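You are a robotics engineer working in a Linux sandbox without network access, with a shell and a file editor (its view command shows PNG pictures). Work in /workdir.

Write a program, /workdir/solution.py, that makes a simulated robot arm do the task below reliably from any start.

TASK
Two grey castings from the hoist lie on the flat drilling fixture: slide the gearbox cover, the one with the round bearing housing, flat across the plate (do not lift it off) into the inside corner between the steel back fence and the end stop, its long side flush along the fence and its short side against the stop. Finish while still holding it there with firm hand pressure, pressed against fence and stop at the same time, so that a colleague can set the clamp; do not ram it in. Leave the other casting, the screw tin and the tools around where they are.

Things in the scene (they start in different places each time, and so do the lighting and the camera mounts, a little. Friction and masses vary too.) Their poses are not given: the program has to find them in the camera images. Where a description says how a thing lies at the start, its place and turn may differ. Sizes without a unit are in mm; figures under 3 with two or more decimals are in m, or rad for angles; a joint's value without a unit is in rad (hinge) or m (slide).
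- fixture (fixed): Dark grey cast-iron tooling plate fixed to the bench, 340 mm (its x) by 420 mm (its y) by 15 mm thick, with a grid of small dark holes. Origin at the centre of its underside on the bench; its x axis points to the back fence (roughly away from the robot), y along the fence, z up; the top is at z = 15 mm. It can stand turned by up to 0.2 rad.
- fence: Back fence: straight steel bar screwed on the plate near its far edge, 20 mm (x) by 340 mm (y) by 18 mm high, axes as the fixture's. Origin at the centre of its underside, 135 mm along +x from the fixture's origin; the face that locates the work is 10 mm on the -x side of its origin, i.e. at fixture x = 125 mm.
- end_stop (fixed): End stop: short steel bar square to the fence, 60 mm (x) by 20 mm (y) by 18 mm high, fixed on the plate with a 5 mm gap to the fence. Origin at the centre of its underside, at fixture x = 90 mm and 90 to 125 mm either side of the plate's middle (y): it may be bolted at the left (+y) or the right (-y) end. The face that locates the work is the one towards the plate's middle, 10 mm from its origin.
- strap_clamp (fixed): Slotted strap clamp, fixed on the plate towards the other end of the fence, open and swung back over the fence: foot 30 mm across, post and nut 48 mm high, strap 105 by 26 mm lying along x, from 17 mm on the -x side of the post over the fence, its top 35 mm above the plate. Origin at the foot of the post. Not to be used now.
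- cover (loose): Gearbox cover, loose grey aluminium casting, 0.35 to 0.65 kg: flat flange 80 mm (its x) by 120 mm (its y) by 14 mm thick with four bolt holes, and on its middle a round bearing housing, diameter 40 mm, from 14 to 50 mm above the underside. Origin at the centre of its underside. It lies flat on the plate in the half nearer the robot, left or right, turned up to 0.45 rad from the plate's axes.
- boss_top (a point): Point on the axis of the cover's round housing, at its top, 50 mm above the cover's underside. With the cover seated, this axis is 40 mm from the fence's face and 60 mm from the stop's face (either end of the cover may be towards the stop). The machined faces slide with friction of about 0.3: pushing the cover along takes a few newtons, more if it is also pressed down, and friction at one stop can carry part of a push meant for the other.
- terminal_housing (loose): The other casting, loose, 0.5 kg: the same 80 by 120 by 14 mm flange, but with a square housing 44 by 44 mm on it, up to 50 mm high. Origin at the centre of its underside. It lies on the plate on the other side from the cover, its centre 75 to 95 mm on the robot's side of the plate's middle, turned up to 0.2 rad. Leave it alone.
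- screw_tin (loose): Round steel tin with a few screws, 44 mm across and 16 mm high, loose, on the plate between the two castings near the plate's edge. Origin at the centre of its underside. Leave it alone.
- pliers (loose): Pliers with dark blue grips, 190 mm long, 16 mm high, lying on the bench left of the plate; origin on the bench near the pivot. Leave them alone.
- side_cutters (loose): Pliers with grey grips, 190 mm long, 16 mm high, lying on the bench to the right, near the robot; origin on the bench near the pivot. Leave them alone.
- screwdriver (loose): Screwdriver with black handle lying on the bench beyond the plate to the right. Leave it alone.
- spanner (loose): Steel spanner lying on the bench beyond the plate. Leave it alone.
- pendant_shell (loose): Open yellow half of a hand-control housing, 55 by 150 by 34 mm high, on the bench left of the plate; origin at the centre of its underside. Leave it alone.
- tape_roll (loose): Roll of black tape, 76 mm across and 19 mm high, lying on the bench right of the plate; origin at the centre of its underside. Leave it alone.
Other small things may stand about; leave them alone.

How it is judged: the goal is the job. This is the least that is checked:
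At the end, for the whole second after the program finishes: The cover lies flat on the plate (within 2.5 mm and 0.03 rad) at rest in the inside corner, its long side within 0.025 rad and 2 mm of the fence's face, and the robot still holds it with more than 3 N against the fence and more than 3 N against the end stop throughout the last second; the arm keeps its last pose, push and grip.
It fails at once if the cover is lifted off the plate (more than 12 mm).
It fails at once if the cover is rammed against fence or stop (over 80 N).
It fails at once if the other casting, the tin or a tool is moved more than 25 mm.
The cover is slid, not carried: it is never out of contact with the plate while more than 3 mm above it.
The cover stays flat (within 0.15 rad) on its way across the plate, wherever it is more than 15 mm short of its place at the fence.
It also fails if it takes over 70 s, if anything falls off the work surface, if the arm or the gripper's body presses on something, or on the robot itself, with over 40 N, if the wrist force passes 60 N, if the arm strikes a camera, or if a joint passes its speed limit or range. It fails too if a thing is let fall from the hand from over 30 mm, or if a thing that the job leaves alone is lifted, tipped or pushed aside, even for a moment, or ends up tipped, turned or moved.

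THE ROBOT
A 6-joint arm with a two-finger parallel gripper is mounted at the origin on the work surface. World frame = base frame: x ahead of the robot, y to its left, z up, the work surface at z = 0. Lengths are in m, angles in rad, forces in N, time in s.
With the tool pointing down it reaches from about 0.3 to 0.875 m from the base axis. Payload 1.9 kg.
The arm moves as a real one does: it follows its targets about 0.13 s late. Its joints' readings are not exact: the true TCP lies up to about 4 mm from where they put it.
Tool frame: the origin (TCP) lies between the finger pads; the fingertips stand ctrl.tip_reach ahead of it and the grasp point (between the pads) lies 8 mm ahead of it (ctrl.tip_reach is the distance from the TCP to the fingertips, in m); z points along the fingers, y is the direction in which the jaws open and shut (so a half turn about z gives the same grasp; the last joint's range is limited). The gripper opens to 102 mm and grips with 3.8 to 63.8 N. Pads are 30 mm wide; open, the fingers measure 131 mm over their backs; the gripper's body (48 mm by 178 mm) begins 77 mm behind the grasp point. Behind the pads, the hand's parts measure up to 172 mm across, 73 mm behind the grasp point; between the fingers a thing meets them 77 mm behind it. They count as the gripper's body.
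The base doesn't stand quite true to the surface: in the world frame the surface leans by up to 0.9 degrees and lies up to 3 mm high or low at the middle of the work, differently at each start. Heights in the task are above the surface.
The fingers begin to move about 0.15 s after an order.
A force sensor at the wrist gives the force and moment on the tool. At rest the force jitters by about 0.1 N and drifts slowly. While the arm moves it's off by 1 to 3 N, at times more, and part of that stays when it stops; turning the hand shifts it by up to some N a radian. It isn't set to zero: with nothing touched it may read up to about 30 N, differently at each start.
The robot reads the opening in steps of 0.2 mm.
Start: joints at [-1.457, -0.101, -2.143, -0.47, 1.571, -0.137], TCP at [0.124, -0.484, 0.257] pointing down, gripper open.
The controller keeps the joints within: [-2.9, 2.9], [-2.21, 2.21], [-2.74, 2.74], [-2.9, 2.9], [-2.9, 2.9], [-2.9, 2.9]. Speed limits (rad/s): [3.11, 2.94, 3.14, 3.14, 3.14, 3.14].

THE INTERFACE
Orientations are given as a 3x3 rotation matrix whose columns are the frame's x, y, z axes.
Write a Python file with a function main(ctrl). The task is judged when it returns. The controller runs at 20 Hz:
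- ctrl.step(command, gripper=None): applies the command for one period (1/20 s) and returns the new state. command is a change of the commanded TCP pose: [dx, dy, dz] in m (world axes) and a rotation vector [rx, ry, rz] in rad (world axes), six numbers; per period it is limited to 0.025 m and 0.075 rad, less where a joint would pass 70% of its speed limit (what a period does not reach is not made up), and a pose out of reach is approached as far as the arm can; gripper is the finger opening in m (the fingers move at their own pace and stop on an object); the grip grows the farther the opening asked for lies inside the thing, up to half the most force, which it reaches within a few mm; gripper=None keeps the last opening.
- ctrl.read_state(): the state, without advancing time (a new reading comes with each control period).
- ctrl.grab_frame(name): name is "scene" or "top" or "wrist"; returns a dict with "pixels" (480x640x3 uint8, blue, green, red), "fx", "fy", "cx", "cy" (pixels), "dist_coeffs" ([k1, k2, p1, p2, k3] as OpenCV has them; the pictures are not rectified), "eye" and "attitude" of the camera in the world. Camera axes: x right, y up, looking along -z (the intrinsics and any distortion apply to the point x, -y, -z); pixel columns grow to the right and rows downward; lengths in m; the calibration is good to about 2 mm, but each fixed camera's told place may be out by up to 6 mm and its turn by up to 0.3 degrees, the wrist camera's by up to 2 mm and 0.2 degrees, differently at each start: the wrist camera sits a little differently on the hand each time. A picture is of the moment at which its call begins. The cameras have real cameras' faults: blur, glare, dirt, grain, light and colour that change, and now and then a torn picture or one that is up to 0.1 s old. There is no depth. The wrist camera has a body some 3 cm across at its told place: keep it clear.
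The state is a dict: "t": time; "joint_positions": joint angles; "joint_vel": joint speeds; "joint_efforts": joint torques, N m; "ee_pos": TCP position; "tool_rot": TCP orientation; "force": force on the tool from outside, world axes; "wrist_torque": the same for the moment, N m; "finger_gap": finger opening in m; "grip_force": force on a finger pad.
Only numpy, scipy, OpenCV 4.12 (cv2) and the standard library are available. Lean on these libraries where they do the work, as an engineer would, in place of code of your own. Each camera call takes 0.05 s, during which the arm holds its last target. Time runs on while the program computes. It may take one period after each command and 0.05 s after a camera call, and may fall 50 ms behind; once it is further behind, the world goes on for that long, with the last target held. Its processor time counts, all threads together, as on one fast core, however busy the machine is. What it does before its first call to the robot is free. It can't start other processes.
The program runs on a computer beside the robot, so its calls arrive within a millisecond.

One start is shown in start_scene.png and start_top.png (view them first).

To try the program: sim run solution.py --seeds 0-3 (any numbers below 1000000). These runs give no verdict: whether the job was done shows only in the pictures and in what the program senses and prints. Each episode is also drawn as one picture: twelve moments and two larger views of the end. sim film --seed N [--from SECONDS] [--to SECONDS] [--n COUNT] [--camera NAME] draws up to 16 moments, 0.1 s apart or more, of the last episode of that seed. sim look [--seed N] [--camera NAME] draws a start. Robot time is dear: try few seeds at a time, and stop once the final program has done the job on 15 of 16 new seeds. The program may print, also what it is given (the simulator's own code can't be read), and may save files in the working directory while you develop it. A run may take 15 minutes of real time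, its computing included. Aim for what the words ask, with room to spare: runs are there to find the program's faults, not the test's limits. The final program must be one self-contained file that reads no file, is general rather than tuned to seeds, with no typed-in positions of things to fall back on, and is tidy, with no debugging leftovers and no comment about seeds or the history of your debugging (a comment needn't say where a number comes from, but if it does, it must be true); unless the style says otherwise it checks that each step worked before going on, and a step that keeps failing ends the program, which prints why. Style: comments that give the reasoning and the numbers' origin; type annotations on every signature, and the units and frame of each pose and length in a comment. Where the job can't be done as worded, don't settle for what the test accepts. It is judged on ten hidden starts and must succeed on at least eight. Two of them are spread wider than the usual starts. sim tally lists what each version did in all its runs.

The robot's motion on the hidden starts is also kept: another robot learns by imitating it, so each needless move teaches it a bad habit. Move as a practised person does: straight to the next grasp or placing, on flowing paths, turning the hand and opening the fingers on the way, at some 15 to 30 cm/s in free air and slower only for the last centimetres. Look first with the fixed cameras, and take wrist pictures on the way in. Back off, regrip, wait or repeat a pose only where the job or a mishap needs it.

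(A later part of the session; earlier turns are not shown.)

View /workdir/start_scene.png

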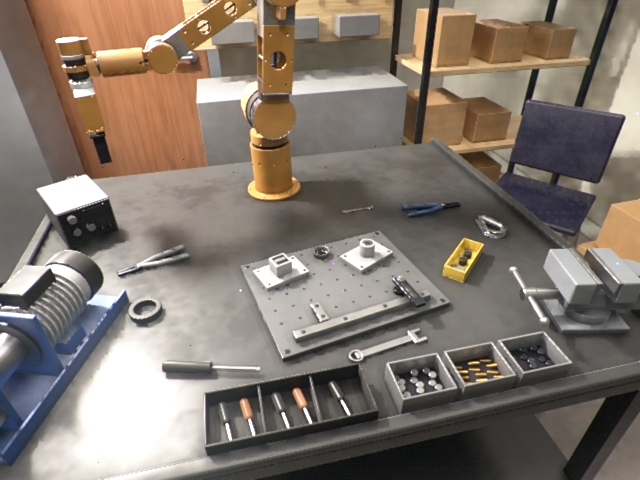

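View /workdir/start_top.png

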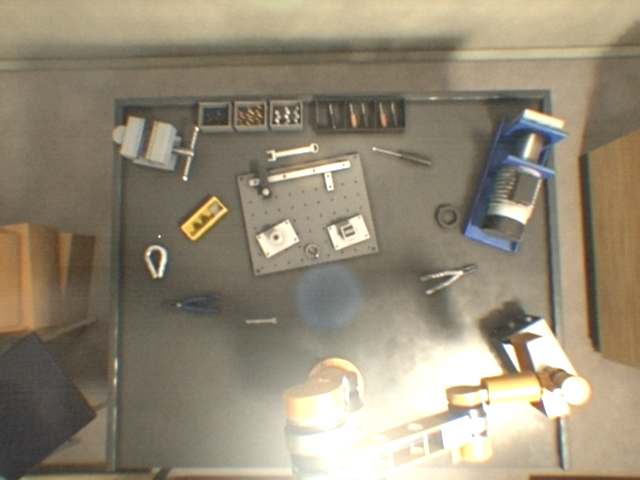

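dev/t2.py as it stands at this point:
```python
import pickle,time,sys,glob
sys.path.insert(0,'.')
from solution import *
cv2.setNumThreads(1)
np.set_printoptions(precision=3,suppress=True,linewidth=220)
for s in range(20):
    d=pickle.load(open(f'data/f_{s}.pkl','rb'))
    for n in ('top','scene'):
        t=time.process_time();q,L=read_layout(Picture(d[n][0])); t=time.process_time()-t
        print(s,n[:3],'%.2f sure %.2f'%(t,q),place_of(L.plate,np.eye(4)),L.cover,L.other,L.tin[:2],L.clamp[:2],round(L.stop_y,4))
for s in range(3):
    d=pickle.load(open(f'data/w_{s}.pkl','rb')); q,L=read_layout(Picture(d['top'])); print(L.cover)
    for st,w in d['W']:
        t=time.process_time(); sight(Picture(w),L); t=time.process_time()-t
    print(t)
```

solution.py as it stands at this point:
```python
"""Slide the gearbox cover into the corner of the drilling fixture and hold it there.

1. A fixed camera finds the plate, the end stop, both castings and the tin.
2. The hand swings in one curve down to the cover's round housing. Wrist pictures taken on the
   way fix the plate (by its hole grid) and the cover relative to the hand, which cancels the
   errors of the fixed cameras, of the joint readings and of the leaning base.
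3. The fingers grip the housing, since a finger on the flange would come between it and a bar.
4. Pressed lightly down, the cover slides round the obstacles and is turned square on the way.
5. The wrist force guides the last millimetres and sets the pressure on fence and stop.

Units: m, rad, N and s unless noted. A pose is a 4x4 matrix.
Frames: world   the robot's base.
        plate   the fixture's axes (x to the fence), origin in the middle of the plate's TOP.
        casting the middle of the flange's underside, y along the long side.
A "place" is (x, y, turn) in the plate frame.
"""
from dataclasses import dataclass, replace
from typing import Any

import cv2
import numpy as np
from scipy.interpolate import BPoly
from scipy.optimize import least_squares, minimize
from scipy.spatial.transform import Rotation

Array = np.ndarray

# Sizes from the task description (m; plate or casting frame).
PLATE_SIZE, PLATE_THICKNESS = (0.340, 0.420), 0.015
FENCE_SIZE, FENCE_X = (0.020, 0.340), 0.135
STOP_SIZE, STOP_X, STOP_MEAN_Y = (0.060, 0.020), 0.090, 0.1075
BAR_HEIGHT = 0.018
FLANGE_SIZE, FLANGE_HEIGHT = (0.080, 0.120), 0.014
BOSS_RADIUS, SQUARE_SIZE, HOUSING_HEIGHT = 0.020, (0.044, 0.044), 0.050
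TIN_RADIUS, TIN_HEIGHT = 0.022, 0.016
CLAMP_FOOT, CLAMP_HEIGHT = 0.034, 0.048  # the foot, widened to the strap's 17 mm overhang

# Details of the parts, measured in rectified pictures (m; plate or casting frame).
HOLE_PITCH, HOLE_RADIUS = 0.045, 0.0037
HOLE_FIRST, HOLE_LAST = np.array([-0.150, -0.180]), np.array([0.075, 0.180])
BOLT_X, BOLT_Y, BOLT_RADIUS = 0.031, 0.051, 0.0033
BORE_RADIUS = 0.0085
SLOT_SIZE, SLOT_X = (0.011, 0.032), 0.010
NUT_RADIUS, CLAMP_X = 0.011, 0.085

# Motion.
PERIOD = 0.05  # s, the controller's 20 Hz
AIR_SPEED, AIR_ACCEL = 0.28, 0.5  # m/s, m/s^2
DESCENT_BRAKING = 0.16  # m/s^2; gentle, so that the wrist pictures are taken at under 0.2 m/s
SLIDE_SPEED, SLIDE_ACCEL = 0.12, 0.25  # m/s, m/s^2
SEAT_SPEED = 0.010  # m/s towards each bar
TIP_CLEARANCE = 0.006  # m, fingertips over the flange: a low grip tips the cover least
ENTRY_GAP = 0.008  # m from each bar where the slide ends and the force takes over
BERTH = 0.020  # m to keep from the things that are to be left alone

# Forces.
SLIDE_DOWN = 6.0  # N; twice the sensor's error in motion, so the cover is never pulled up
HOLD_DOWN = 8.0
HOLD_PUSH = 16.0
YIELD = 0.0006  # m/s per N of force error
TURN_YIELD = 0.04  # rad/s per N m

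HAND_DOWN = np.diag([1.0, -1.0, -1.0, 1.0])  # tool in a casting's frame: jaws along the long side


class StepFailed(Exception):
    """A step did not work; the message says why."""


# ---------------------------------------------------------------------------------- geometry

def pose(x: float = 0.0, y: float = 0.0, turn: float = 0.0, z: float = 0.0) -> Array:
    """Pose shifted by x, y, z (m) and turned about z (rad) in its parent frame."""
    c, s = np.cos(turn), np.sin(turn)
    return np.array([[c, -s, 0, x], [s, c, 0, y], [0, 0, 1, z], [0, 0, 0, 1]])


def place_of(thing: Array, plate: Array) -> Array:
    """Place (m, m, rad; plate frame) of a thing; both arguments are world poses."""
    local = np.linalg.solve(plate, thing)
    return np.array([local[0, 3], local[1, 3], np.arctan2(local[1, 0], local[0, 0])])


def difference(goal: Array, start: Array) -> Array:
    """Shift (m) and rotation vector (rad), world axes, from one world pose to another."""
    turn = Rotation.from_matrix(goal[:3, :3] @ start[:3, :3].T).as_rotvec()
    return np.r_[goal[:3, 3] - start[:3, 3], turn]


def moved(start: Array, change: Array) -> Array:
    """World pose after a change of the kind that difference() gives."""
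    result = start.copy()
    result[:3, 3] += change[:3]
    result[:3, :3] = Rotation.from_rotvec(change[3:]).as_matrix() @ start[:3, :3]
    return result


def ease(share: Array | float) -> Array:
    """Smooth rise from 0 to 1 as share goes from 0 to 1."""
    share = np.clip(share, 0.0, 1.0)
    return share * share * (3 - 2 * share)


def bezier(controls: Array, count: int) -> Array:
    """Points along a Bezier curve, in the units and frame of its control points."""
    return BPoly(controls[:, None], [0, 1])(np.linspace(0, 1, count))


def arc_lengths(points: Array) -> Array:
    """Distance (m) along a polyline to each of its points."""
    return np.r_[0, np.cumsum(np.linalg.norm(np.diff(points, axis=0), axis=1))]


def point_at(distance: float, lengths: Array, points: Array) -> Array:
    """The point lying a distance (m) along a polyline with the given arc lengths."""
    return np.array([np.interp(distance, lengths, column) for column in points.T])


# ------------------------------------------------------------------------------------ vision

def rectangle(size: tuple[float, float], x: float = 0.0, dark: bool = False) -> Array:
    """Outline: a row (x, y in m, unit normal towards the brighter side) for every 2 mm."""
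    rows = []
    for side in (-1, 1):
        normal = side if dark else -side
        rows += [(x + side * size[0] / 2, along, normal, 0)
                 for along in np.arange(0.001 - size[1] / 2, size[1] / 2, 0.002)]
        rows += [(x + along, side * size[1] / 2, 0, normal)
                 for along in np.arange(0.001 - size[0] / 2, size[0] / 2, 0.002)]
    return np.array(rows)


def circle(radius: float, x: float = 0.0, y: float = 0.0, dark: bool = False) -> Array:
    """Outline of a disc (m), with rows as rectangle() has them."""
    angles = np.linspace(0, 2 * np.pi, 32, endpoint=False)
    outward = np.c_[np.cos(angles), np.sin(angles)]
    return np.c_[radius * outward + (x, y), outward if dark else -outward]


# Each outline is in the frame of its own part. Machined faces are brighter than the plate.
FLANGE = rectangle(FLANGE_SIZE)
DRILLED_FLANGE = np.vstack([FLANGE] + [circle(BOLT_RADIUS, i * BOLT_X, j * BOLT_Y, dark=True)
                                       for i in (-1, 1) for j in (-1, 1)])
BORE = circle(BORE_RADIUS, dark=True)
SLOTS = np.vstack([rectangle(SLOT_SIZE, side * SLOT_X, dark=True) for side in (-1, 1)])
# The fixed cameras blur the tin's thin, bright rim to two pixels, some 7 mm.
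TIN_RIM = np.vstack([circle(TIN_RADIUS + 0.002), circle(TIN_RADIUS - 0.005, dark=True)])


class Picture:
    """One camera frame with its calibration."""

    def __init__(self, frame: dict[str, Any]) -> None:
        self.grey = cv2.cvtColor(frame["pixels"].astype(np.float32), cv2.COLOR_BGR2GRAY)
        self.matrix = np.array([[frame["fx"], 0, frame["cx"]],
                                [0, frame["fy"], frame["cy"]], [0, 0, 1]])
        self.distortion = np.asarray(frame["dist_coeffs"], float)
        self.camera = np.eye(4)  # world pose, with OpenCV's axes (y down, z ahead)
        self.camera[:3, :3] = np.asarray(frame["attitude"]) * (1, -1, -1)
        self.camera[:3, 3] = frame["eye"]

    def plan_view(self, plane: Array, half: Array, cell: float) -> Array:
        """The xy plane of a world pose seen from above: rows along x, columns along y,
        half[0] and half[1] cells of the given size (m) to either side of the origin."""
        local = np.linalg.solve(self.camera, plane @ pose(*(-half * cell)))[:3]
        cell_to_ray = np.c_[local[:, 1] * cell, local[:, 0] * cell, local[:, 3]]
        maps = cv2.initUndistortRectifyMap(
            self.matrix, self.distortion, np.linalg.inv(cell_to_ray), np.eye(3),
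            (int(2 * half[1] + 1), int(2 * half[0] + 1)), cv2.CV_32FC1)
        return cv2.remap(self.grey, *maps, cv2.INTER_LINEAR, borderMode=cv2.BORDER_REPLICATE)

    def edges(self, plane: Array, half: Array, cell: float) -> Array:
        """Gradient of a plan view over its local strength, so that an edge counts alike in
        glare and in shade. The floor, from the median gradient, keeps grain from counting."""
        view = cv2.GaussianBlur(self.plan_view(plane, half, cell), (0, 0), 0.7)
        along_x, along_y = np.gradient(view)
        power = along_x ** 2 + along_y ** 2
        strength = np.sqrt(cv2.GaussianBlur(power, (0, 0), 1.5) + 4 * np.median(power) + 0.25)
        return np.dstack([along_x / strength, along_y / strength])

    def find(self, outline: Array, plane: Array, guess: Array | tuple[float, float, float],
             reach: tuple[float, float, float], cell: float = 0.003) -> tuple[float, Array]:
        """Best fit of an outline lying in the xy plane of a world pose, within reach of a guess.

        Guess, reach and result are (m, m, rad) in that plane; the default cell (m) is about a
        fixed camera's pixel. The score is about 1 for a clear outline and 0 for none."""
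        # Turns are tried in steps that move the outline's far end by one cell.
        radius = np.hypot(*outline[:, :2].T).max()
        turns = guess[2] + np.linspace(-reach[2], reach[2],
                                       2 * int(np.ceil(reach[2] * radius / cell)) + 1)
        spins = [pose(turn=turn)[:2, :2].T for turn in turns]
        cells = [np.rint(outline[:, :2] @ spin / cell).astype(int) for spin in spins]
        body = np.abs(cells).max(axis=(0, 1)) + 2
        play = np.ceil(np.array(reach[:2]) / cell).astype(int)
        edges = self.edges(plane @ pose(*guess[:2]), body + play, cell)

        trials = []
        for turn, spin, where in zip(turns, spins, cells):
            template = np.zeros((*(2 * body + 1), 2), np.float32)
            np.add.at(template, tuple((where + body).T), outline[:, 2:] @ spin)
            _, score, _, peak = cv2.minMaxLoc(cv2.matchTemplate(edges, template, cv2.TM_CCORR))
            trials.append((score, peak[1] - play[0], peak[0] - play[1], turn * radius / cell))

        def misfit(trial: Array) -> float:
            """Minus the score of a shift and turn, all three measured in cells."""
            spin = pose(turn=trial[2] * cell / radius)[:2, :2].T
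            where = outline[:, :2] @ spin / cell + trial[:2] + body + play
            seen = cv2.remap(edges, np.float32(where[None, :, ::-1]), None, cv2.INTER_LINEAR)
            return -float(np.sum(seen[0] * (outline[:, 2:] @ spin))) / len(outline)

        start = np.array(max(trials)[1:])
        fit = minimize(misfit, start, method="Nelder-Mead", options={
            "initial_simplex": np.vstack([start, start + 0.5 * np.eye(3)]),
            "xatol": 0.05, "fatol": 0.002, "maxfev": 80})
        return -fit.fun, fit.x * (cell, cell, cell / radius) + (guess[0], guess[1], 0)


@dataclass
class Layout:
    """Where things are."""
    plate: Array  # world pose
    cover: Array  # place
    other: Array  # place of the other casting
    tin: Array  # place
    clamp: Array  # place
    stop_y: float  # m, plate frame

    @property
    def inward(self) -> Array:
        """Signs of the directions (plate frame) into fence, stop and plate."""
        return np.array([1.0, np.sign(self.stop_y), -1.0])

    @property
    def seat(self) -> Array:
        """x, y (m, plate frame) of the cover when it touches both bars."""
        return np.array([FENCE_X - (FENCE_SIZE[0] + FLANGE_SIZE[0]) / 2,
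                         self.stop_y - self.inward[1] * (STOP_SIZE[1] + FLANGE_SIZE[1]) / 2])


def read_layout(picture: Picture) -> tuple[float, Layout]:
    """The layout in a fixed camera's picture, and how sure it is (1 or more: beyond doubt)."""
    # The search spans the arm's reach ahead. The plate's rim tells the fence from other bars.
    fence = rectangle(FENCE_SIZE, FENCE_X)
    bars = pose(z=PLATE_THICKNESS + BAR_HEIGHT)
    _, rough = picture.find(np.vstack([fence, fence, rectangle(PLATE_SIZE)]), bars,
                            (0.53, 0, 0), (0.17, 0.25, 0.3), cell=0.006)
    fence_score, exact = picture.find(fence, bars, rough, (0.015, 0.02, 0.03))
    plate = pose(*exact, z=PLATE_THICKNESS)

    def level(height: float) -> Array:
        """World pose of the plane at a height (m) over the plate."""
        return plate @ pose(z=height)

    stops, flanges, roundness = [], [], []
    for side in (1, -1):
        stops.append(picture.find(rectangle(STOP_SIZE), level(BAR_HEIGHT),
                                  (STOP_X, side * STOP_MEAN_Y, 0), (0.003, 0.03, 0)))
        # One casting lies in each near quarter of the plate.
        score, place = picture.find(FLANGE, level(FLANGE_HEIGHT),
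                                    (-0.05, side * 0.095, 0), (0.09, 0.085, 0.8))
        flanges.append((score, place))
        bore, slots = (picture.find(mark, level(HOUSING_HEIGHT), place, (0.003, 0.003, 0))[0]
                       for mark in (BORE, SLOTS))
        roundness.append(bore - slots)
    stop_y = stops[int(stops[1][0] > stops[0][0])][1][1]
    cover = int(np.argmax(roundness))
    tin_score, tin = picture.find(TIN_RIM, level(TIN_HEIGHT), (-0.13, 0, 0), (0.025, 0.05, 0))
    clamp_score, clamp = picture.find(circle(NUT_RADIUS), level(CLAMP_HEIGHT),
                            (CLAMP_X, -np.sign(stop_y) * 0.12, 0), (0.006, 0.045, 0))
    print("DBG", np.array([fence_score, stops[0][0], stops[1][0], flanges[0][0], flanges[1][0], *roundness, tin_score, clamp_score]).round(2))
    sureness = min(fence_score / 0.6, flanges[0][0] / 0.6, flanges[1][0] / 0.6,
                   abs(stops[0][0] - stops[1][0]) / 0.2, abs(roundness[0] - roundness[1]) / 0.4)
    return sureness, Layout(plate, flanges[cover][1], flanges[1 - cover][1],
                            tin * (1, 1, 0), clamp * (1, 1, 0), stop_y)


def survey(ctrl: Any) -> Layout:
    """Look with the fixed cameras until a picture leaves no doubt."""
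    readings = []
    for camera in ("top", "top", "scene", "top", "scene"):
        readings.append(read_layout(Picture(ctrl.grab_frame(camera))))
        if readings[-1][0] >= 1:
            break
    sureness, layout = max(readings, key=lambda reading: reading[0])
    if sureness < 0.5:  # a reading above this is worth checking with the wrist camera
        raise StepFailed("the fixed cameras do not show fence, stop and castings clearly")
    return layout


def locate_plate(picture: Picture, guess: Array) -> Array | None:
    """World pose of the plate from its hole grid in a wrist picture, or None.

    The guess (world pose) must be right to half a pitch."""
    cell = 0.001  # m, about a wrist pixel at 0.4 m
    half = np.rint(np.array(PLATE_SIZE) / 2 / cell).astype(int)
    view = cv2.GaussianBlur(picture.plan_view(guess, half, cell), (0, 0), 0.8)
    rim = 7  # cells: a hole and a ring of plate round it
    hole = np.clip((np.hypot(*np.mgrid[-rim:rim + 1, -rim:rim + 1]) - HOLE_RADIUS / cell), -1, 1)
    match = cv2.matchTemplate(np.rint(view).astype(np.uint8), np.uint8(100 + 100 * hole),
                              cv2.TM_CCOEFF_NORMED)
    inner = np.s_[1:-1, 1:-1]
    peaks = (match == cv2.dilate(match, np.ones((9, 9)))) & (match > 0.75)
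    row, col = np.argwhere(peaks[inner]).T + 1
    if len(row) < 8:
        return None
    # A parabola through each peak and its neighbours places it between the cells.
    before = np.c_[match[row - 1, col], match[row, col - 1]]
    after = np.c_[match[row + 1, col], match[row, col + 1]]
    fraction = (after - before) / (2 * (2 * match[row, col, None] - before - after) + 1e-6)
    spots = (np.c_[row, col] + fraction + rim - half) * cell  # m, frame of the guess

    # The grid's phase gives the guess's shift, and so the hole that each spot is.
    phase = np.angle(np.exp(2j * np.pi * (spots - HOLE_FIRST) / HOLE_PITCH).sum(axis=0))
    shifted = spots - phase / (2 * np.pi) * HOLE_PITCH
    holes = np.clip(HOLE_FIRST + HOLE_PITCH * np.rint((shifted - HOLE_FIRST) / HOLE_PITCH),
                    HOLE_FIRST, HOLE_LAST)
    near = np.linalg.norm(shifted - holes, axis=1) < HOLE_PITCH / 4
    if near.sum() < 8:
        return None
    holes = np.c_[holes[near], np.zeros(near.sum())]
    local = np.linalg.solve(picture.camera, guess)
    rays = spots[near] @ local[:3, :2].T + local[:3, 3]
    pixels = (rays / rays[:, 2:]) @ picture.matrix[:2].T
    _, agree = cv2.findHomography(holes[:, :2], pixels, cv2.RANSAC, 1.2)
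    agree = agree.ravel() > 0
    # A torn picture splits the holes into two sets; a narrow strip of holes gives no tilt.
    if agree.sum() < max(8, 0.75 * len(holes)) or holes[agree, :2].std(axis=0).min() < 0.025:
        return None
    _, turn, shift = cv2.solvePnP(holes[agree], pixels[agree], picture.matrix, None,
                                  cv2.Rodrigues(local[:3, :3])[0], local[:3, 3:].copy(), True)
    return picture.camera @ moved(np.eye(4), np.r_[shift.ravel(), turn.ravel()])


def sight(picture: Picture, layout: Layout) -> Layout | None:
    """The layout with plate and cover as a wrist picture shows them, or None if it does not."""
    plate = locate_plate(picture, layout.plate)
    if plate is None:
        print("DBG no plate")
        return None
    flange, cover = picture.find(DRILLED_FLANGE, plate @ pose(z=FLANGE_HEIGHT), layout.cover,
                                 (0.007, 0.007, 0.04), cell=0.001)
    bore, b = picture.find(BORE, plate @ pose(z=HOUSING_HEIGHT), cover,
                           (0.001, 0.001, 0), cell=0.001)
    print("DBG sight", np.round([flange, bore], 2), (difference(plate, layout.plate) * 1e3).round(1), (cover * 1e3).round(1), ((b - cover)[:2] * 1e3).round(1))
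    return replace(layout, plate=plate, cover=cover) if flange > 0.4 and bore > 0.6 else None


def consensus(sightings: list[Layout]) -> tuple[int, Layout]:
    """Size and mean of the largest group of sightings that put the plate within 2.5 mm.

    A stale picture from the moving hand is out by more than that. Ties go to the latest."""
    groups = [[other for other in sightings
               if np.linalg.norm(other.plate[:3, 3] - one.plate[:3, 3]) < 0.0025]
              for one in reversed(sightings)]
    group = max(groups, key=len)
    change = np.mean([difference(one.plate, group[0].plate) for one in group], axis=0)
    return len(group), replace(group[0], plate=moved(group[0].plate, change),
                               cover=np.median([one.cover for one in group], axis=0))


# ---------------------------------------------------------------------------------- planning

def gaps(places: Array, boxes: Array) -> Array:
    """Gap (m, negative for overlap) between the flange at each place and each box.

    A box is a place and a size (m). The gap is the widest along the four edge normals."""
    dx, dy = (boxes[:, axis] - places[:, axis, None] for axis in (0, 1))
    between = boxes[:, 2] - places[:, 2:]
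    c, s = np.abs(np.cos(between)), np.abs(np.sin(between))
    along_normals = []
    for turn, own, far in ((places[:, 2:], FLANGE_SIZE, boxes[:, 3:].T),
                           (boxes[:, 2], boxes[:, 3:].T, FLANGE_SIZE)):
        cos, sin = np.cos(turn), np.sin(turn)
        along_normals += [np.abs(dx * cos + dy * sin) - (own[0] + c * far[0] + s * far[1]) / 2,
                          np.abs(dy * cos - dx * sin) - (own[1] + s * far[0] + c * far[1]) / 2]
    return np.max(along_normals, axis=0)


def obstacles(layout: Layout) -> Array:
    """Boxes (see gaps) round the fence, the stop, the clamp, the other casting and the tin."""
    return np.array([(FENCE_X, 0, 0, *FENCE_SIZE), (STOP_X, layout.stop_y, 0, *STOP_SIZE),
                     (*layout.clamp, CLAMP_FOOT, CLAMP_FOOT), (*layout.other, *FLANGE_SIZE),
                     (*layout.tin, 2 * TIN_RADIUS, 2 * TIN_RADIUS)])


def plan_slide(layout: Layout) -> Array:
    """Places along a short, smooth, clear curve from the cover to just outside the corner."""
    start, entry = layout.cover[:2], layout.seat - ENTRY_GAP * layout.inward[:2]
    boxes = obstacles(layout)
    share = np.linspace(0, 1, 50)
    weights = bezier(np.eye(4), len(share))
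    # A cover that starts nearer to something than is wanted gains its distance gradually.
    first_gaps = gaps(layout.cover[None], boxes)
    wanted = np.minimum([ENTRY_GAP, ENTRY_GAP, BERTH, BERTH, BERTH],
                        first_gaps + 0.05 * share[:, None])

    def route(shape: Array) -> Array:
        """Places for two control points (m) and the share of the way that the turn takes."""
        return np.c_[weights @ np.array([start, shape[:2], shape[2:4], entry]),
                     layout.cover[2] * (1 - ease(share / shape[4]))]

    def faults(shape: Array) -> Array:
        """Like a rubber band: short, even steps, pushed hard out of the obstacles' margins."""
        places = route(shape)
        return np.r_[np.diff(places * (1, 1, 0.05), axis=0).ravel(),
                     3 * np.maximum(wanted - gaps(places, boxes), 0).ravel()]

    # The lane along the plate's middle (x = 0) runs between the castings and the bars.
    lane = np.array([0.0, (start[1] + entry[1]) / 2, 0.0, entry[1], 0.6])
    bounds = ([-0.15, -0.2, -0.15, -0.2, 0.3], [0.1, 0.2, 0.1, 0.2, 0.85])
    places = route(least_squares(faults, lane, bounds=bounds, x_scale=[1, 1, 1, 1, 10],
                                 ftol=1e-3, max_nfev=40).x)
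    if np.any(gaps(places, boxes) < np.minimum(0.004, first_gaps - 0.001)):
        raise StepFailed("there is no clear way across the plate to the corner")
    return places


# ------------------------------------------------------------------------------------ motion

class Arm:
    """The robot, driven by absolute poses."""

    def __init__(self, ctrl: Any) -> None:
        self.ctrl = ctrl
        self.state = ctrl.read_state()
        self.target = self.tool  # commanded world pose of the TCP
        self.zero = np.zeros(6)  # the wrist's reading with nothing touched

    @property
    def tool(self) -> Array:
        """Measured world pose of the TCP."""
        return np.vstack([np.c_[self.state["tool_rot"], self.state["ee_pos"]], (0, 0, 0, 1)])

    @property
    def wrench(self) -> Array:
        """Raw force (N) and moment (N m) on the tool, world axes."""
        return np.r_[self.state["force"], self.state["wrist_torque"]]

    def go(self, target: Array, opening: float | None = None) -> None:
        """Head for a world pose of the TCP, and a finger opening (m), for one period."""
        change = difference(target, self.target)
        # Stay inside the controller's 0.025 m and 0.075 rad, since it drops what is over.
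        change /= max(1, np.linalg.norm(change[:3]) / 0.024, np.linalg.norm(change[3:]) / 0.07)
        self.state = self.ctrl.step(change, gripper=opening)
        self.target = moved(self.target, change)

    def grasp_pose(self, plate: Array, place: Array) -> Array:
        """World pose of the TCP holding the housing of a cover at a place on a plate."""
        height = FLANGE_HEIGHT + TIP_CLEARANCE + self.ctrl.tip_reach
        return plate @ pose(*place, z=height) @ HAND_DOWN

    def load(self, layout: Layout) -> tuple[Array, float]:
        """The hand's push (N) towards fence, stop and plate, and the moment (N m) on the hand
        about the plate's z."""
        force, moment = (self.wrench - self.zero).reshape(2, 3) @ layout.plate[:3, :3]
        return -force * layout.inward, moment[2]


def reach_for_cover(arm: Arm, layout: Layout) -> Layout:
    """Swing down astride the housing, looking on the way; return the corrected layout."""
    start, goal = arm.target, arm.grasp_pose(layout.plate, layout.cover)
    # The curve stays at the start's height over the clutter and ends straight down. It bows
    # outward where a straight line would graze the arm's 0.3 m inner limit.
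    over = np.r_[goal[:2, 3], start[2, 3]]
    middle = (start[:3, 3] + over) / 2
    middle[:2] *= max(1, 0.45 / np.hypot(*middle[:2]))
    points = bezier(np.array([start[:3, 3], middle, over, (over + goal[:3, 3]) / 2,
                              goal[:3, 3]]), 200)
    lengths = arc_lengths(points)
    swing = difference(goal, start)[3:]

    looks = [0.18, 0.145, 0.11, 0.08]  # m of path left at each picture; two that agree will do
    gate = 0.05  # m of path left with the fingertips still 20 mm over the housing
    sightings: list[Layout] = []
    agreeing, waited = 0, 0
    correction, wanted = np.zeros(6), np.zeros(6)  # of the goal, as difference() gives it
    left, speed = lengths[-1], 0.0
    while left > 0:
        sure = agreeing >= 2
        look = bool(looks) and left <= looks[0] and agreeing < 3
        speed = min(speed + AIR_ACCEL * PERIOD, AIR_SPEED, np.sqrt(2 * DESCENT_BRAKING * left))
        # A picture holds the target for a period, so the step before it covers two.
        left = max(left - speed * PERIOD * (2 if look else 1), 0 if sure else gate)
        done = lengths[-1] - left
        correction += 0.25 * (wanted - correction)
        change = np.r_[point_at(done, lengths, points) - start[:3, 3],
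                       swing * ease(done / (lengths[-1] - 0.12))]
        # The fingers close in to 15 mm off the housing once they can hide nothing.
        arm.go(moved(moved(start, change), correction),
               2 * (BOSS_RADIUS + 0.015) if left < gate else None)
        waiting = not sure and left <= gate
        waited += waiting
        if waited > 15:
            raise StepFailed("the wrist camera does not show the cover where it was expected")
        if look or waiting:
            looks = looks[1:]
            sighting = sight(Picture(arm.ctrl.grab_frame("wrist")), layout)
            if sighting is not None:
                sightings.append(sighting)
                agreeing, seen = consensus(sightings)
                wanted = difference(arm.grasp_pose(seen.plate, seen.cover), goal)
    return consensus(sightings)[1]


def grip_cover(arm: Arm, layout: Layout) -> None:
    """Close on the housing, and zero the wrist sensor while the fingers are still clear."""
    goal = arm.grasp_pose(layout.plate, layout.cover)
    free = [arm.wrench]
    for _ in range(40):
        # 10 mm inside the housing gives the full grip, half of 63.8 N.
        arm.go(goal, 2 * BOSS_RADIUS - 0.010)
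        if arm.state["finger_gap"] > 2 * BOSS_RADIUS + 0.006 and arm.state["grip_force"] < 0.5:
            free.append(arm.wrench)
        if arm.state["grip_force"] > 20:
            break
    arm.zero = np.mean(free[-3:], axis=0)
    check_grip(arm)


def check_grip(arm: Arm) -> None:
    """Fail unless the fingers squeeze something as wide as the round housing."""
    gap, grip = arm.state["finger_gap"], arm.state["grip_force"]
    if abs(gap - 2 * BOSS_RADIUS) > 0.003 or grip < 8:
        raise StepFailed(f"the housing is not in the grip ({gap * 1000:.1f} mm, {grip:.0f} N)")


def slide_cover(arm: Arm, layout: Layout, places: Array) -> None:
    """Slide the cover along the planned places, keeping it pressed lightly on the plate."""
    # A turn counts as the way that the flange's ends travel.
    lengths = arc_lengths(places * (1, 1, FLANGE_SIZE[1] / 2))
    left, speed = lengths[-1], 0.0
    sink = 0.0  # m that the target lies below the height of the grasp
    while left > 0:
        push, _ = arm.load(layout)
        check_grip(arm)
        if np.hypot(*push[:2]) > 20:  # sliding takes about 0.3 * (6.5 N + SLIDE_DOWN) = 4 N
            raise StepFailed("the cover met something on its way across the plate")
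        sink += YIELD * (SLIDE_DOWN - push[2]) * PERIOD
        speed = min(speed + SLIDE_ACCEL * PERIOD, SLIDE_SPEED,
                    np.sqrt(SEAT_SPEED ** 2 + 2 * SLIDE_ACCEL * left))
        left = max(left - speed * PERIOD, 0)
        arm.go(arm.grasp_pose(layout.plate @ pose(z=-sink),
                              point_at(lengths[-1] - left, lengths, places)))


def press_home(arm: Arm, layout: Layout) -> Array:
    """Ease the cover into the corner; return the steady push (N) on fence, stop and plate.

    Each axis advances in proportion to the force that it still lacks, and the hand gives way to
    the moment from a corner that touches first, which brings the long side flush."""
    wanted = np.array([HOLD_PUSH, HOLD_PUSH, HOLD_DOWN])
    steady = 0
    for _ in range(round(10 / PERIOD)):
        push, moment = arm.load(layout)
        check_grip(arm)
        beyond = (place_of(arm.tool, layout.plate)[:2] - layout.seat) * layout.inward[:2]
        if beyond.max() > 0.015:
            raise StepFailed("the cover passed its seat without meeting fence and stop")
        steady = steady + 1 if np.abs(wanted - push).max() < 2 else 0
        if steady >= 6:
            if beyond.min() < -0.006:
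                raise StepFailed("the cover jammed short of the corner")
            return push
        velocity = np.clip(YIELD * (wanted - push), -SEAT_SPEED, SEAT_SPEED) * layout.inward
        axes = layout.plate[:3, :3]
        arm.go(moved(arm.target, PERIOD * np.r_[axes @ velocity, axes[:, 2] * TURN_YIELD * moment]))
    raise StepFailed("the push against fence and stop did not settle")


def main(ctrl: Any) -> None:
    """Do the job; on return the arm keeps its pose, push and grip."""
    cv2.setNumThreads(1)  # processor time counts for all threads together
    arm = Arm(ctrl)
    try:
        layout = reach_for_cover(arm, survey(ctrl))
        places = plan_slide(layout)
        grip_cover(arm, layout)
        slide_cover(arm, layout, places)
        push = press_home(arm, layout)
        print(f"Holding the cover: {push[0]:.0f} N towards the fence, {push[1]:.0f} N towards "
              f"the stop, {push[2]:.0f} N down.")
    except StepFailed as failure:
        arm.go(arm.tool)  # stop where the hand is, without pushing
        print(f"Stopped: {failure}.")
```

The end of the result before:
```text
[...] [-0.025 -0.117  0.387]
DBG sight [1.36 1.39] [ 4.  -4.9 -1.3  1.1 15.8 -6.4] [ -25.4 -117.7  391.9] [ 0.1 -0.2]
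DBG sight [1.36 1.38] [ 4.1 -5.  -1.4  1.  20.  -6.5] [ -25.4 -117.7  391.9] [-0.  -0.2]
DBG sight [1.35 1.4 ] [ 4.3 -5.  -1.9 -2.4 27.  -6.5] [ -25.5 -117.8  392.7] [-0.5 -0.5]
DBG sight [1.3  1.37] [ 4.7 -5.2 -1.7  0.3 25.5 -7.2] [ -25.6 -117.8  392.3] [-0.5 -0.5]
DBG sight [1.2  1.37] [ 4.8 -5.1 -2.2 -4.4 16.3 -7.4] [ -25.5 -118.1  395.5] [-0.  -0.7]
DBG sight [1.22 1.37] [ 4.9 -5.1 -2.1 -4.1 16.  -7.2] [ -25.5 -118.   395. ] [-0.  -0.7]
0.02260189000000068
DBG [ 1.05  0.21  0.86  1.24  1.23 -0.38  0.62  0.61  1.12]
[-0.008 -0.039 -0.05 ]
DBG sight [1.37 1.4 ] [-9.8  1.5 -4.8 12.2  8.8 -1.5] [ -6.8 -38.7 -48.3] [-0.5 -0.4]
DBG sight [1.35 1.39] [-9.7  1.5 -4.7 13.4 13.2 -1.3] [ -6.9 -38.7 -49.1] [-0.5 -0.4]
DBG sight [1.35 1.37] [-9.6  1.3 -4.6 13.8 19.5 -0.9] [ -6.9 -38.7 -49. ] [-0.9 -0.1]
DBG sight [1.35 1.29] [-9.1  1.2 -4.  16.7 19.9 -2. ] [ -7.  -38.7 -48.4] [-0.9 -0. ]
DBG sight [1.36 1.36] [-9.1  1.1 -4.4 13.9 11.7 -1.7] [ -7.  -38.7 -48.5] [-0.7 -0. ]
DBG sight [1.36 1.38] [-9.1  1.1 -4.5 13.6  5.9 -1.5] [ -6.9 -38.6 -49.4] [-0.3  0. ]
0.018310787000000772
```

```bash
cd /workdir; cat > dev/ed.py <<'E'
def sub(a,b,f='solution.py'):
    s=open(f).read(); assert s.count(a)==1,(s.count(a),a); open(f,'w').write(s.replace(a,b))
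def between(a,b,new,f='solution.py'):
    s=open(f).read(); i=s.index(a); j=s.index(b,i); open(f,'w').write(s[:i]+new+s[j:])
E
cat > dev/e1.py <<'E'
from ed import *
between('def rectangle(','# The fixed cameras blur','''def rectangle(size: tuple[float, float], x: float = 0.0, z: float = 0.0,
              dark: bool = False) -> Array:
    """Outline of a level rectangle in its part's frame: for every 2 mm a row of x, y (m), the
    unit normal towards the brighter side, and z (m)."""
    rows = []
    for side in (-1, 1):
        normal = side if dark else -side
        rows += [(x + side * size[0] / 2, along, normal, 0, z)
                 for along in np.arange(0.001 - size[1] / 2, size[1] / 2, 0.002)]
        rows += [(x + along, side * size[1] / 2, 0, normal, z)
                 for along in np.arange(0.001 - size[0] / 2, size[0] / 2, 0.002)]
    return np.array(rows)


def circle(radius: float, x: float = 0.0, y: float = 0.0, z: float = 0.0,
           dark: bool = False) -> Array:
    """Outline of a level disc (m, its part's frame), with rows as rectangle() has them."""
    angles = np.linspace(0, 2 * np.pi, max(16, round(2 * np.pi * radius / 0.001)), endpoint=False)
    outward = np.c_[np.cos(angles), np.sin(angles)]
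    return np.c_[radius * outward + (x, y), outward if dark else -outward, np.full_like(angles, z)]


# Machined faces are brighter than the plate. The castings' z counts from the flange's top.
FLANGE = np.vstack([rectangle(FLANGE_SIZE)] + [
    circle(BOLT_RADIUS, i * BOLT_X, j * BOLT_Y, dark=True) for i in (-1, 1) for j in (-1, 1)])
BORE = circle(BORE_RADIUS, z=HOUSING_HEIGHT - FLANGE_HEIGHT, dark=True)
SLOTS = np.vstack([rectangle(SLOT_SIZE, side * SLOT_X, HOUSING_HEIGHT - FLANGE_HEIGHT, dark=True)
                   for side in (-1, 1)])
''')
between('        spins = [pose(','        body =','''        spins = [pose(turn=turn)[:2, :2].T for turn in turns]
        # Seen in the plane, whatever stands above it is shifted away from the camera.
        eye = np.linalg.solve(plane, self.camera)[:3, 3]
        parallax = (guess[:2] - eye[:2]) * outline[:, 4:] / (eye[2] - outline[:, 4:])
        cells = [np.rint((outline[:, :2] @ spin + parallax) / cell).astype(int) for spin in spins]
''')
sub('outline[:, 2:] @ spin)\n','outline[:, 2:4] @ spin)\n')
sub('(outline[:, 2:] @ spin)))','(outline[:, 2:4] @ spin)))')
sub('where = outline[:, :2] @ spin / cell +','where = (outline[:, :2] @ spin + parallax) / cell +')
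sub('rectangle(PLATE_SIZE)]), bars,\n                            (','rectangle(PLATE_SIZE, z=-BAR_HEIGHT)]),\n                            bars, (')
between('    stops, flanges, roundness','def survey','''    def castings(side: int) -> tuple[float, float, Array, Array]:
        """Supposing the cover is on this side (sign of plate y): the score of the housings'
        marks, that of the weaker casting, and the places of the cover and the other casting."""
        flanges = level(FLANGE_HEIGHT)
        cover_score, cover = picture.find(np.vstack([FLANGE, BORE]), flanges,
                                          (-0.05, side * 0.09, 0), (0.09, 0.09, 0.85))
        other_score, other = picture.find(np.vstack([FLANGE, SLOTS]), flanges,
                                          (-0.085, -side * 0.12, 0), (0.02, 0.06, 0.35))
        marks = sum(picture.find(mark, flanges, place, (0, 0, 0))[0]
                    for mark, place in ((BORE, cover), (SLOTS, other)))
        return marks, min(cover_score, other_score), cover, other

    # Cover and stop can each be on either side: try both, and note how clearly one wins.
    (wrong_marks, *_), (marks, casting_score, cover, other) = sorted(
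        (castings(side) for side in (1, -1)), key=itemgetter(0))
    (wrong_stop, _), (stop_score, stop) = sorted(
        (picture.find(rectangle(STOP_SIZE), level(BAR_HEIGHT), (STOP_X, side * STOP_MEAN_Y, 0),
                      (0.003, 0.03, 0)) for side in (1, -1)), key=itemgetter(0))
    _, tin = picture.find(TIN_RIM, level(TIN_HEIGHT), (-0.13, 0, 0), (0.025, 0.05, 0))
    _, clamp = picture.find(circle(NUT_RADIUS), level(CLAMP_HEIGHT),
                            (CLAMP_X, -np.sign(stop[1]) * STOP_MEAN_Y, 0), (0.006, 0.04, 0))
    print("DBG", np.array([fence_score, casting_score, stop_score, wrong_stop, marks, wrong_marks]).round(2), end=' ')
    # Each divisor is about half of what a clear picture scores.
    sureness = min(fence_score / 0.6, casting_score / 0.55,
                   (stop_score - wrong_stop) / 0.3, (marks - wrong_marks) / 0.5)
    return sureness, Layout(plate, cover, other, tin * (1, 1, 0), clamp * (1, 1, 0), stop[1])


''')
sub('key=lambda reading: reading[0]','key=itemgetter(0)')
sub('from typing','from operator import itemgetter\nfrom typing')
sub('0.011, 0.085','0.011, 0.090')
sub('def locate_plate(picture: Picture, guess: Array)','def locate_plate(picture: Picture, guess: Array, velocity: Array)')
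sub('half a pitch."""','half a pitch; velocity is the hand\'s (m/s, world)."""')
sub('''    _, turn, shift = cv2.solvePnP''','''    # The rows are exposed one after another, so the hand's travel would pass for a tilt.
    delay = READOUT * (pixels[:, 1:] / len(picture.grey) - 0.5)
    holes -= delay * (velocity @ guess[:3, :3])
    _, turn, shift = cv2.solvePnP''')
sub('def sight(picture: Picture, layout: Layout)','def sight(picture: Picture, layout: Layout, velocity: Array)')
sub('locate_plate(picture, layout.plate)','locate_plate(picture, layout.plate, velocity)')
sub('"wrist")), layout)','"wrist")), layout, arm.velocity)')
sub('\n# Motion.\n',"READOUT = 0.025  # s from the wrist camera's first row to its last, fitted to moving pictures\n\n# Motion.\n")
sub('''        self.state = self.ctrl.step(change, gripper=opening)
''','''        before, self.state = self.state, self.ctrl.step(change, gripper=opening)
        self.velocity = (self.state["ee_pos"] - before["ee_pos"]) / (self.state["t"] - before["t"])
''')
sub('''        self.zero = np''','''        self.velocity = np.zeros(3)  # m/s, world; measured
        self.zero = np''')
E
python3 dev/e1.py
sed -i '/^for s in range(3)/,$d' dev/t2.py; python3 dev/t2.py
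cat > dev/t3.py <<'E'
import pickle,sys
sys.path.insert(0,'.')
import solution as S
from solution import *
np.set_printoptions(precision=1,suppress=True,linewidth=220)
for s in range(3):
    d=pickle.load(open(f'data/w_{s}.pkl','rb')); q,L=read_layout(Picture(d['top'])); print()
    T=np.array([l[1]['t'] for l in d['log']]);P=np.array([l[1]['ee_pos'] for l in d['log']])
    for S.READOUT in (-.03,0,.015,.03,.045):
        o=[]
        for st,w in d['W']:
            i=np.argmin(abs(T-st['t'])); v=(P[i]-P[i-1])/(T[i]-T[i-1]); p=locate_plate(Picture(w),L.plate,v)
            if p is not None:o.append(difference(p,L.plate)*1e3)
        o=np.array(o);print(s,S.READOUT,o[:,4],o[:,3],o[:,2])
E
python3 dev/t3.py
```

```text
DBG [1.16 0.95 0.93 0.52 1.62 0.59] 0 top 0.27 sure 1.38 [ 0.509 -0.106 -0.199] [ 0.006 -0.116  0.111] [-0.081  0.115 -0.031] [-0.135 -0.006] [ 0.089 -0.091] 0.1235
DBG [1.04 0.88 1.07 0.27 1.49 0.91] 0 sce 0.24 sure 1.16 [ 0.494 -0.106 -0.188] [ 0.003 -0.118  0.112] [-0.086  0.117 -0.018] [-0.141 -0.004] [ 0.095 -0.091] 0.1238
DBG [1.17 0.9  1.03 0.27 1.89 0.53] 1 top 0.23 sure 1.63 [ 0.457 -0.047  0.182] [-0.025 -0.118  0.39 ] [-0.087  0.135 -0.093] [-0.124 -0.002] [0.09  0.112] -0.1094
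DBG [0.93 0.68 1.13 0.16 1.35 0.54] 1 sce 0.24 sure 1.24 [ 0.47  -0.058  0.18 ] [-0.027 -0.118  0.393] [-0.092  0.135 -0.095] [-0.128 -0.002] [0.091 0.112] -0.1093
DBG [1.05 0.97 0.86 0.21 1.6  0.5 ] 2 top 0.24 sure 1.75 [ 0.538 -0.088 -0.167] [-0.007 -0.04  -0.053] [-0.087  0.13  -0.114] [-0.13 -0.  ] [0.089 0.118] -0.0975
DBG [1.05 0.88 1.01 0.28 1.78 0.84] 2 sce 0.29 sure 1.60 [ 0.534 -0.086 -0.147] [-0.007 -0.036 -0.053] [-0.086  0.135 -0.112] [-0.128  0.005] [0.095 0.12 ] -0.0955
DBG [1.1  0.96 0.88 0.42 1.67 0.63] 3 top 0.24 sure 1.54 [ 0.495 -0.002  0.031] [-0.045  0.095  0.389] [-0.09  -0.126 -0.074] [-0.134  0.006] [ 0.089 -0.109] 0.1125
DBG [0.98 0.7  0.77 0.32 2.25 1.14] 3 sce 0.24 sure 1.28 [0.499 0.001 0.028] [-0.042  0.094  0.39 ] [-0.084 -0.125 -0.063] [-0.129  0.006] [ 0.096 -0.108] 0.1124
DBG [1.13 0.97 1.   0.35 1.64 0.56] 4 top 0.24 sure 1.76 [ 0.564  0.081 -0.172] [-0.084 -0.117 -0.038] [-0.085  0.136  0.035] [-0.124  0.006] [0.089 0.112] -0.0994
DBG [0.88 0.68 1.02 0.2  1.45 0.95] 4 sce 0.25 sure 1.01 [ 0.556  0.078 -0.16 ] [-0.094 -0.118 -0.049] [-0.091  0.138  0.018] [-0.134  0.009] [0.094 0.112] -0.1005
DBG [1.11 0.93 0.83 0.27 1.78 0.46] 5 top 0.28 sure 1.69 [ 0.551 -0.032 -0.094] [-0.038 -0.098  0.746] [-0.086  0.138 -0.155] [-0.126 -0.004] [ 0.089 -0.09 ] 0.1115
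DBG [1.01 0.79 0.94 0.32 1.57 0.8 ] 5 sce 0.27 sure 1.44 [ 0.553 -0.038 -0.074] [-0.041 -0.096  0.732] [-0.089  0.141 -0.164] [-0.129 -0.001] [ 0.094 -0.089] 0.1125
DBG [1.09 0.9  0.95 0.43 1.56 0.75] 6 top 0.24 sure 1.62 [ 0.475  0.048 -0.047] [-0.012  0.073  0.411] [-0.092 -0.135 -0.024] [-0.126 -0.005] [ 0.09  -0.106] 0.1185
DBG [0.69 0.22 0.92 0.25 0.9  0.49] 6 sce 0.24 sure 0.41 [ 0.48   0.049 -0.031] [-0.097 -0.132 -0.008] [-0.098  0.07  -0.199] [-0.134 -0.002] [ 0.089 -0.109] 0.1179
DBG [0.85 0.93 0.84 0.25 1.48 0.77] 7 top 0.23 sure 1.42 [ 0.58   0.083 -0.117] [-0.032 -0.043 -0.09 ] [-0.092  0.123  0.185] [-0.133 -0.009] [ 0.089 -0.103] 0.121
DBG [1.03 0.8  1.03 0.43 2.01 1.13] 7 sce 0.23 sure 1.46 [ 0.569  0.088 -0.105] [-0.032 -0.039 -0.094] [-0.093  0.129  0.18 ] [-0.134 -0.004] [ 0.094 -0.103] 0.1236
DBG [1.14 0.92 1.03 0.22 1.59 0.6 ] 8 top 0.23 sure 1.66 [ 0.517 -0.01   0.114] [-0.004  0.038 -0.298] [-0.09  -0.126  0.047] [-0.121 -0.006] [0.089 0.112] -0.1005
DBG [1.01 0.86 1.01 0.19 1.76 0.91] 8 sce 0.24 sure 1.56 [ 0.528 -0.008  0.112] [-0.004  0.038 -0.3  ] [-0.089 -0.124  0.051] [-0.121 -0.006] [0.094 0.109] -0.0995
DBG [0.84 0.4  0.78 0.28 1.44 0.93] 9 top 0.23 sure 0.73 [0.53  0.099 0.111] [-0.1   -0.116  0.245] [-0.091  0.135  0.025] [-0.131  0.006] [0.089 0.122] -0.1006
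DBG [1.05 0.7  1.04 0.26 1.63 0.76] 9 sce 0.24 sure 1.28 [0.523 0.099 0.114] [-0.102 -0.116  0.24 ] [-0.093  0.137  0.063] [-0.133  0.006] [0.094 0.121] -0.1014
DBG [1.14 0.95 0.94 0.15 1.97 0.53] 10 top 0.24 sure 1.73 [ 0.575 -0.056 -0.144] [-0.092 -0.115  0.593] [-0.083  0.133  0.144] [-0.131  0.007] [ 0.089 -0.091] 0.1065
DBG [1.03 0.64 1.01 0.37 1.43 0.7 ] 10 sce 0.24 sure 1.17 [ 0.58  -0.053 -0.139] [-0.095 -0.114  0.595] [-0.087  0.135  0.141] [-0.136  0.007] [ 0.093 -0.091] 0.1084
DBG [0.63 0.94 0.77 0.5  1.48 0.82] 11 top 0.26 sure 0.91 [ 0.506 -0.093 -0.194] [-0.031 -0.103  0.468] [-0.086  0.124  0.024] [-0.121 -0.004] [ 0.088 -0.094] 0.1275
DBG [0.8  0.79 1.1  0.33 1.26 0.81] 11 sce 0.24 sure 0.90 [ 0.512 -0.094 -0.183] [-0.032 -0.105  0.45 ] [-0.082  0.123  0.012] [-0.119 -0.004] [ 0.091 -0.095] 0.1233
DBG [1.08 0.88 0.93 0.4  1.65 0.64] 12 top 0.25 sure 1.59 [ 0.568 -0.064 -0.132] [-0.058  0.115  0.236] [-0.088 -0.115 -0.115] [-0.125  0.008] [ 0.089 -0.091] 0.1115
DBG [1.08 0.88 1.02 0.34 1.96 0.91] 12 sce 0.24 sure 1.61 [ 0.571 -0.065 -0.138] [-0.054  0.111  0.237] [-0.084 -0.117 -0.114] [-0.12   0.005] [ 0.094 -0.093] 0.1094
DBG [1.09 0.94 0.99 0.28 1.5  0.64] 13 top 0.24 sure 1.72 [0.592 0.05  0.097] [-0.027  0.128  0.225] [-0.092 -0.132  0.168] [-0.135  0.006] [ 0.089 -0.103] 0.1155
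DBG [1.06 0.82 1.02 0.28 2.01 1.22] 13 sce 0.23 sure 1.49 [0.583 0.044 0.1  ] [-0.028  0.129  0.222] [-0.093 -0.129  0.169] [-0.135  0.009] [ 0.094 -0.103] 0.1154
DBG [0.87 0.95 0.82 0.3  1.51 0.54] 14 top 0.24 sure 1.45 [ 0.509 -0.019  0.16 ] [-0.021  0.091 -0.284] [-0.093 -0.12  -0.085] [-0.128  0.01 ] [0.089 0.118] -0.0968
DBG [0.88 0.79 0.88 0.25 2.28 1.07] 14 sce 0.24 sure 1.44 [ 0.508 -0.019  0.146] [-0.02   0.087 -0.271] [-0.089 -0.124 -0.072] [-0.126  0.006] [0.095 0.112] -0.0991
DBG [0.87 0.88 0.94 0.41 1.17 0.73] 15 top 0.23 sure 0.87 [ 0.553 -0.068 -0.194] [-0.039 -0.08   0.582] [-0.085  0.136  0.176] [-0.128  0.002] [ 0.09  -0.091] 0.1065
DBG [1.08 0.92 1.14 0.41 2.05 0.84] 15 sce 0.25 sure 1.68 [ 0.561 -0.075 -0.168] [-0.04  -0.075  0.56 ] [-0.084  0.141  0.155] [-0.128  0.01 ] [ 0.094 -0.089] 0.1065
DBG [1.1  0.8  0.91 0.23 1.76 0.69] 16 top 0.31 sure 1.45 [ 0.509 -0.116 -0.059] [-0.041  0.136  0.075] [-0.087 -0.137 -0.082] [-0.122 -0.004] [0.089 0.106] -0.094
DBG [1.   0.99 0.8  0.36 1.55 0.68] 16 sce 0.32 sure 1.47 [ 0.52  -0.106 -0.065] [-0.042  0.133  0.072] [-0.087 -0.136 -0.073] [-0.122 -0.004] [0.095 0.104] -0.0937
DBG [1.05 1.   0.84 0.21 1.77 0.59] 17 top 0.27 sure 1.74 [ 0.558  0.025 -0.054] [-0.086  0.127 -0.491] [-0.086 -0.126 -0.115] [-0.134 -0.001] [ 0.089 -0.111] 0.112
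DBG [0.74 0.51 0.55 0.34 1.44 0.66] 17 sce 0.26 sure 0.71 [ 0.569  0.017 -0.046] [-0.087  0.128 -0.505] [-0.085 -0.124 -0.106] [-0.134  0.   ] [ 0.093 -0.11 ] 0.1121
DBG [0.9  0.54 0.66 0.35 1.63 0.57] 18 top 0.22 sure 0.98 [ 0.527  0.141 -0.175] [-0.009 -0.026 -0.078] [-0.081  0.134  0.076] [-0.135  0.001] [ 0.09  -0.107] 0.1175
DBG [1.02 0.28 1.14 0.26 1.   0.92] 18 sce 0.23 sure 0.16 [ 0.528  0.14  -0.161] [-0.074  0.139  0.041] [-0.106 -0.081 -0.063] [-0.129  0.003] [ 0.094 -0.108] 0.1155
DBG [1.14 0.96 1.   0.3  1.47 0.7 ] 19 top 0.22 sure 1.53 [ 0.455  0.1   -0.175] [-0.06   0.106  0.288] [-0.088 -0.128  0.151] [-0.134 -0.008] [ 0.089 -0.091] 0.1185
DBG [0.9  0.91 0.89 0.51 1.74 0.88] 19 sce 0.23 sure 1.28 [ 0.44   0.096 -0.162] [-0.061  0.108  0.29 ] [-0.089 -0.128  0.141] [-0.135 -0.004] [ 0.091 -0.117] 0.1205
DBG [1.2 0.9 0.9 0.5 1.6 0.6] 
0 -0.03 [10.4 20.2 31.9 25.6] [13.9 12.  14.2 10.2] [0.6 0.5 0.6 1.2]
0 0 [10.4 13.3 17.1  9.7] [13.9 11.5 12.7  8.5] [0.6 0.5 0.5 0.9]
0 0.015 [10.4  9.9  9.6  1.7] [13.9 11.2 12.   7.7] [0.6 0.5 0.4 0.7]
0 0.03 [10.4  6.4  2.  -6.3] [13.9 11.  11.3  6.9] [0.6 0.5 0.4 0.6]
0 0.045 [ 10.4   3.   -5.6 -14.4] [13.9 10.7 10.6  6.2] [0.6 0.5 0.3 0.4]
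DBG [1.2 0.9 1.  0.3 1.9 0.5] 
1 -0.03 [16.  26.1 39.7 39.4 22.2 16. ] [  1.1  -2.9 -10.1  -8.8  -8.3  -3.9] [-1.3 -1.9 -2.8 -2.6 -2.6 -2.1]
1 0 [16.  20.  27.  25.6 16.4 16. ] [ 1.1  1.  -2.4  0.1 -4.6 -3.9] [-1.3 -1.4 -1.9 -1.7 -2.2 -2.1]
1 0.015 [16.  17.  20.6 18.7 13.5 16. ] [ 1.1  3.   1.5  4.6 -2.7 -3.8] [-1.3 -1.1 -1.5 -1.3 -2.  -2.1]
1 0.03 [16.  13.9 14.3 11.8 10.6 15.9] [ 1.1  5.   5.4  9.1 -0.8 -3.8] [-1.3 -0.9 -1.  -0.9 -1.9 -2.1]
1 0.045 [15.9 10.9  7.9  4.8  7.7 15.9] [ 1.1  6.9  9.3 13.7  1.1 -3.8] [-1.3 -0.7 -0.6 -0.4 -1.7 -2.1]
DBG [1.1 1.  0.9 0.2 1.6 0.5] 
2 -0.03 [ 8.8 19.8 33.9 34.8 17.5  6.4] [12.4 14.8 16.7 20.1 15.5 12.8] [-4.8 -4.7 -4.3 -3.7 -4.2 -4.5]
2 0 [ 8.8 13.2 19.8 19.9 11.4  6.5] [12.4 13.4 13.8 16.8 14.3 12.8] [-4.8 -4.7 -4.5 -4.  -4.4 -4.5]
2 0.015 [ 8.8  9.9 12.6 12.4  8.3  6.5] [12.4 12.7 12.4 15.2 13.6 12.8] [-4.8 -4.8 -4.7 -4.2 -4.4 -4.5]
2 0.03 [8.8 6.5 5.5 4.8 5.2 6.5] [12.4 12.  11.  13.6 13.  12.8] [-4.8 -4.8 -4.8 -4.4 -4.5 -4.5]
2 0.045 [ 8.8  3.2 -1.8 -2.8  2.1  6.5] [12.4 11.4  9.5 12.  12.4 12.8] [-4.8 -4.8 -4.9 -4.5 -4.6 -4.5]
```

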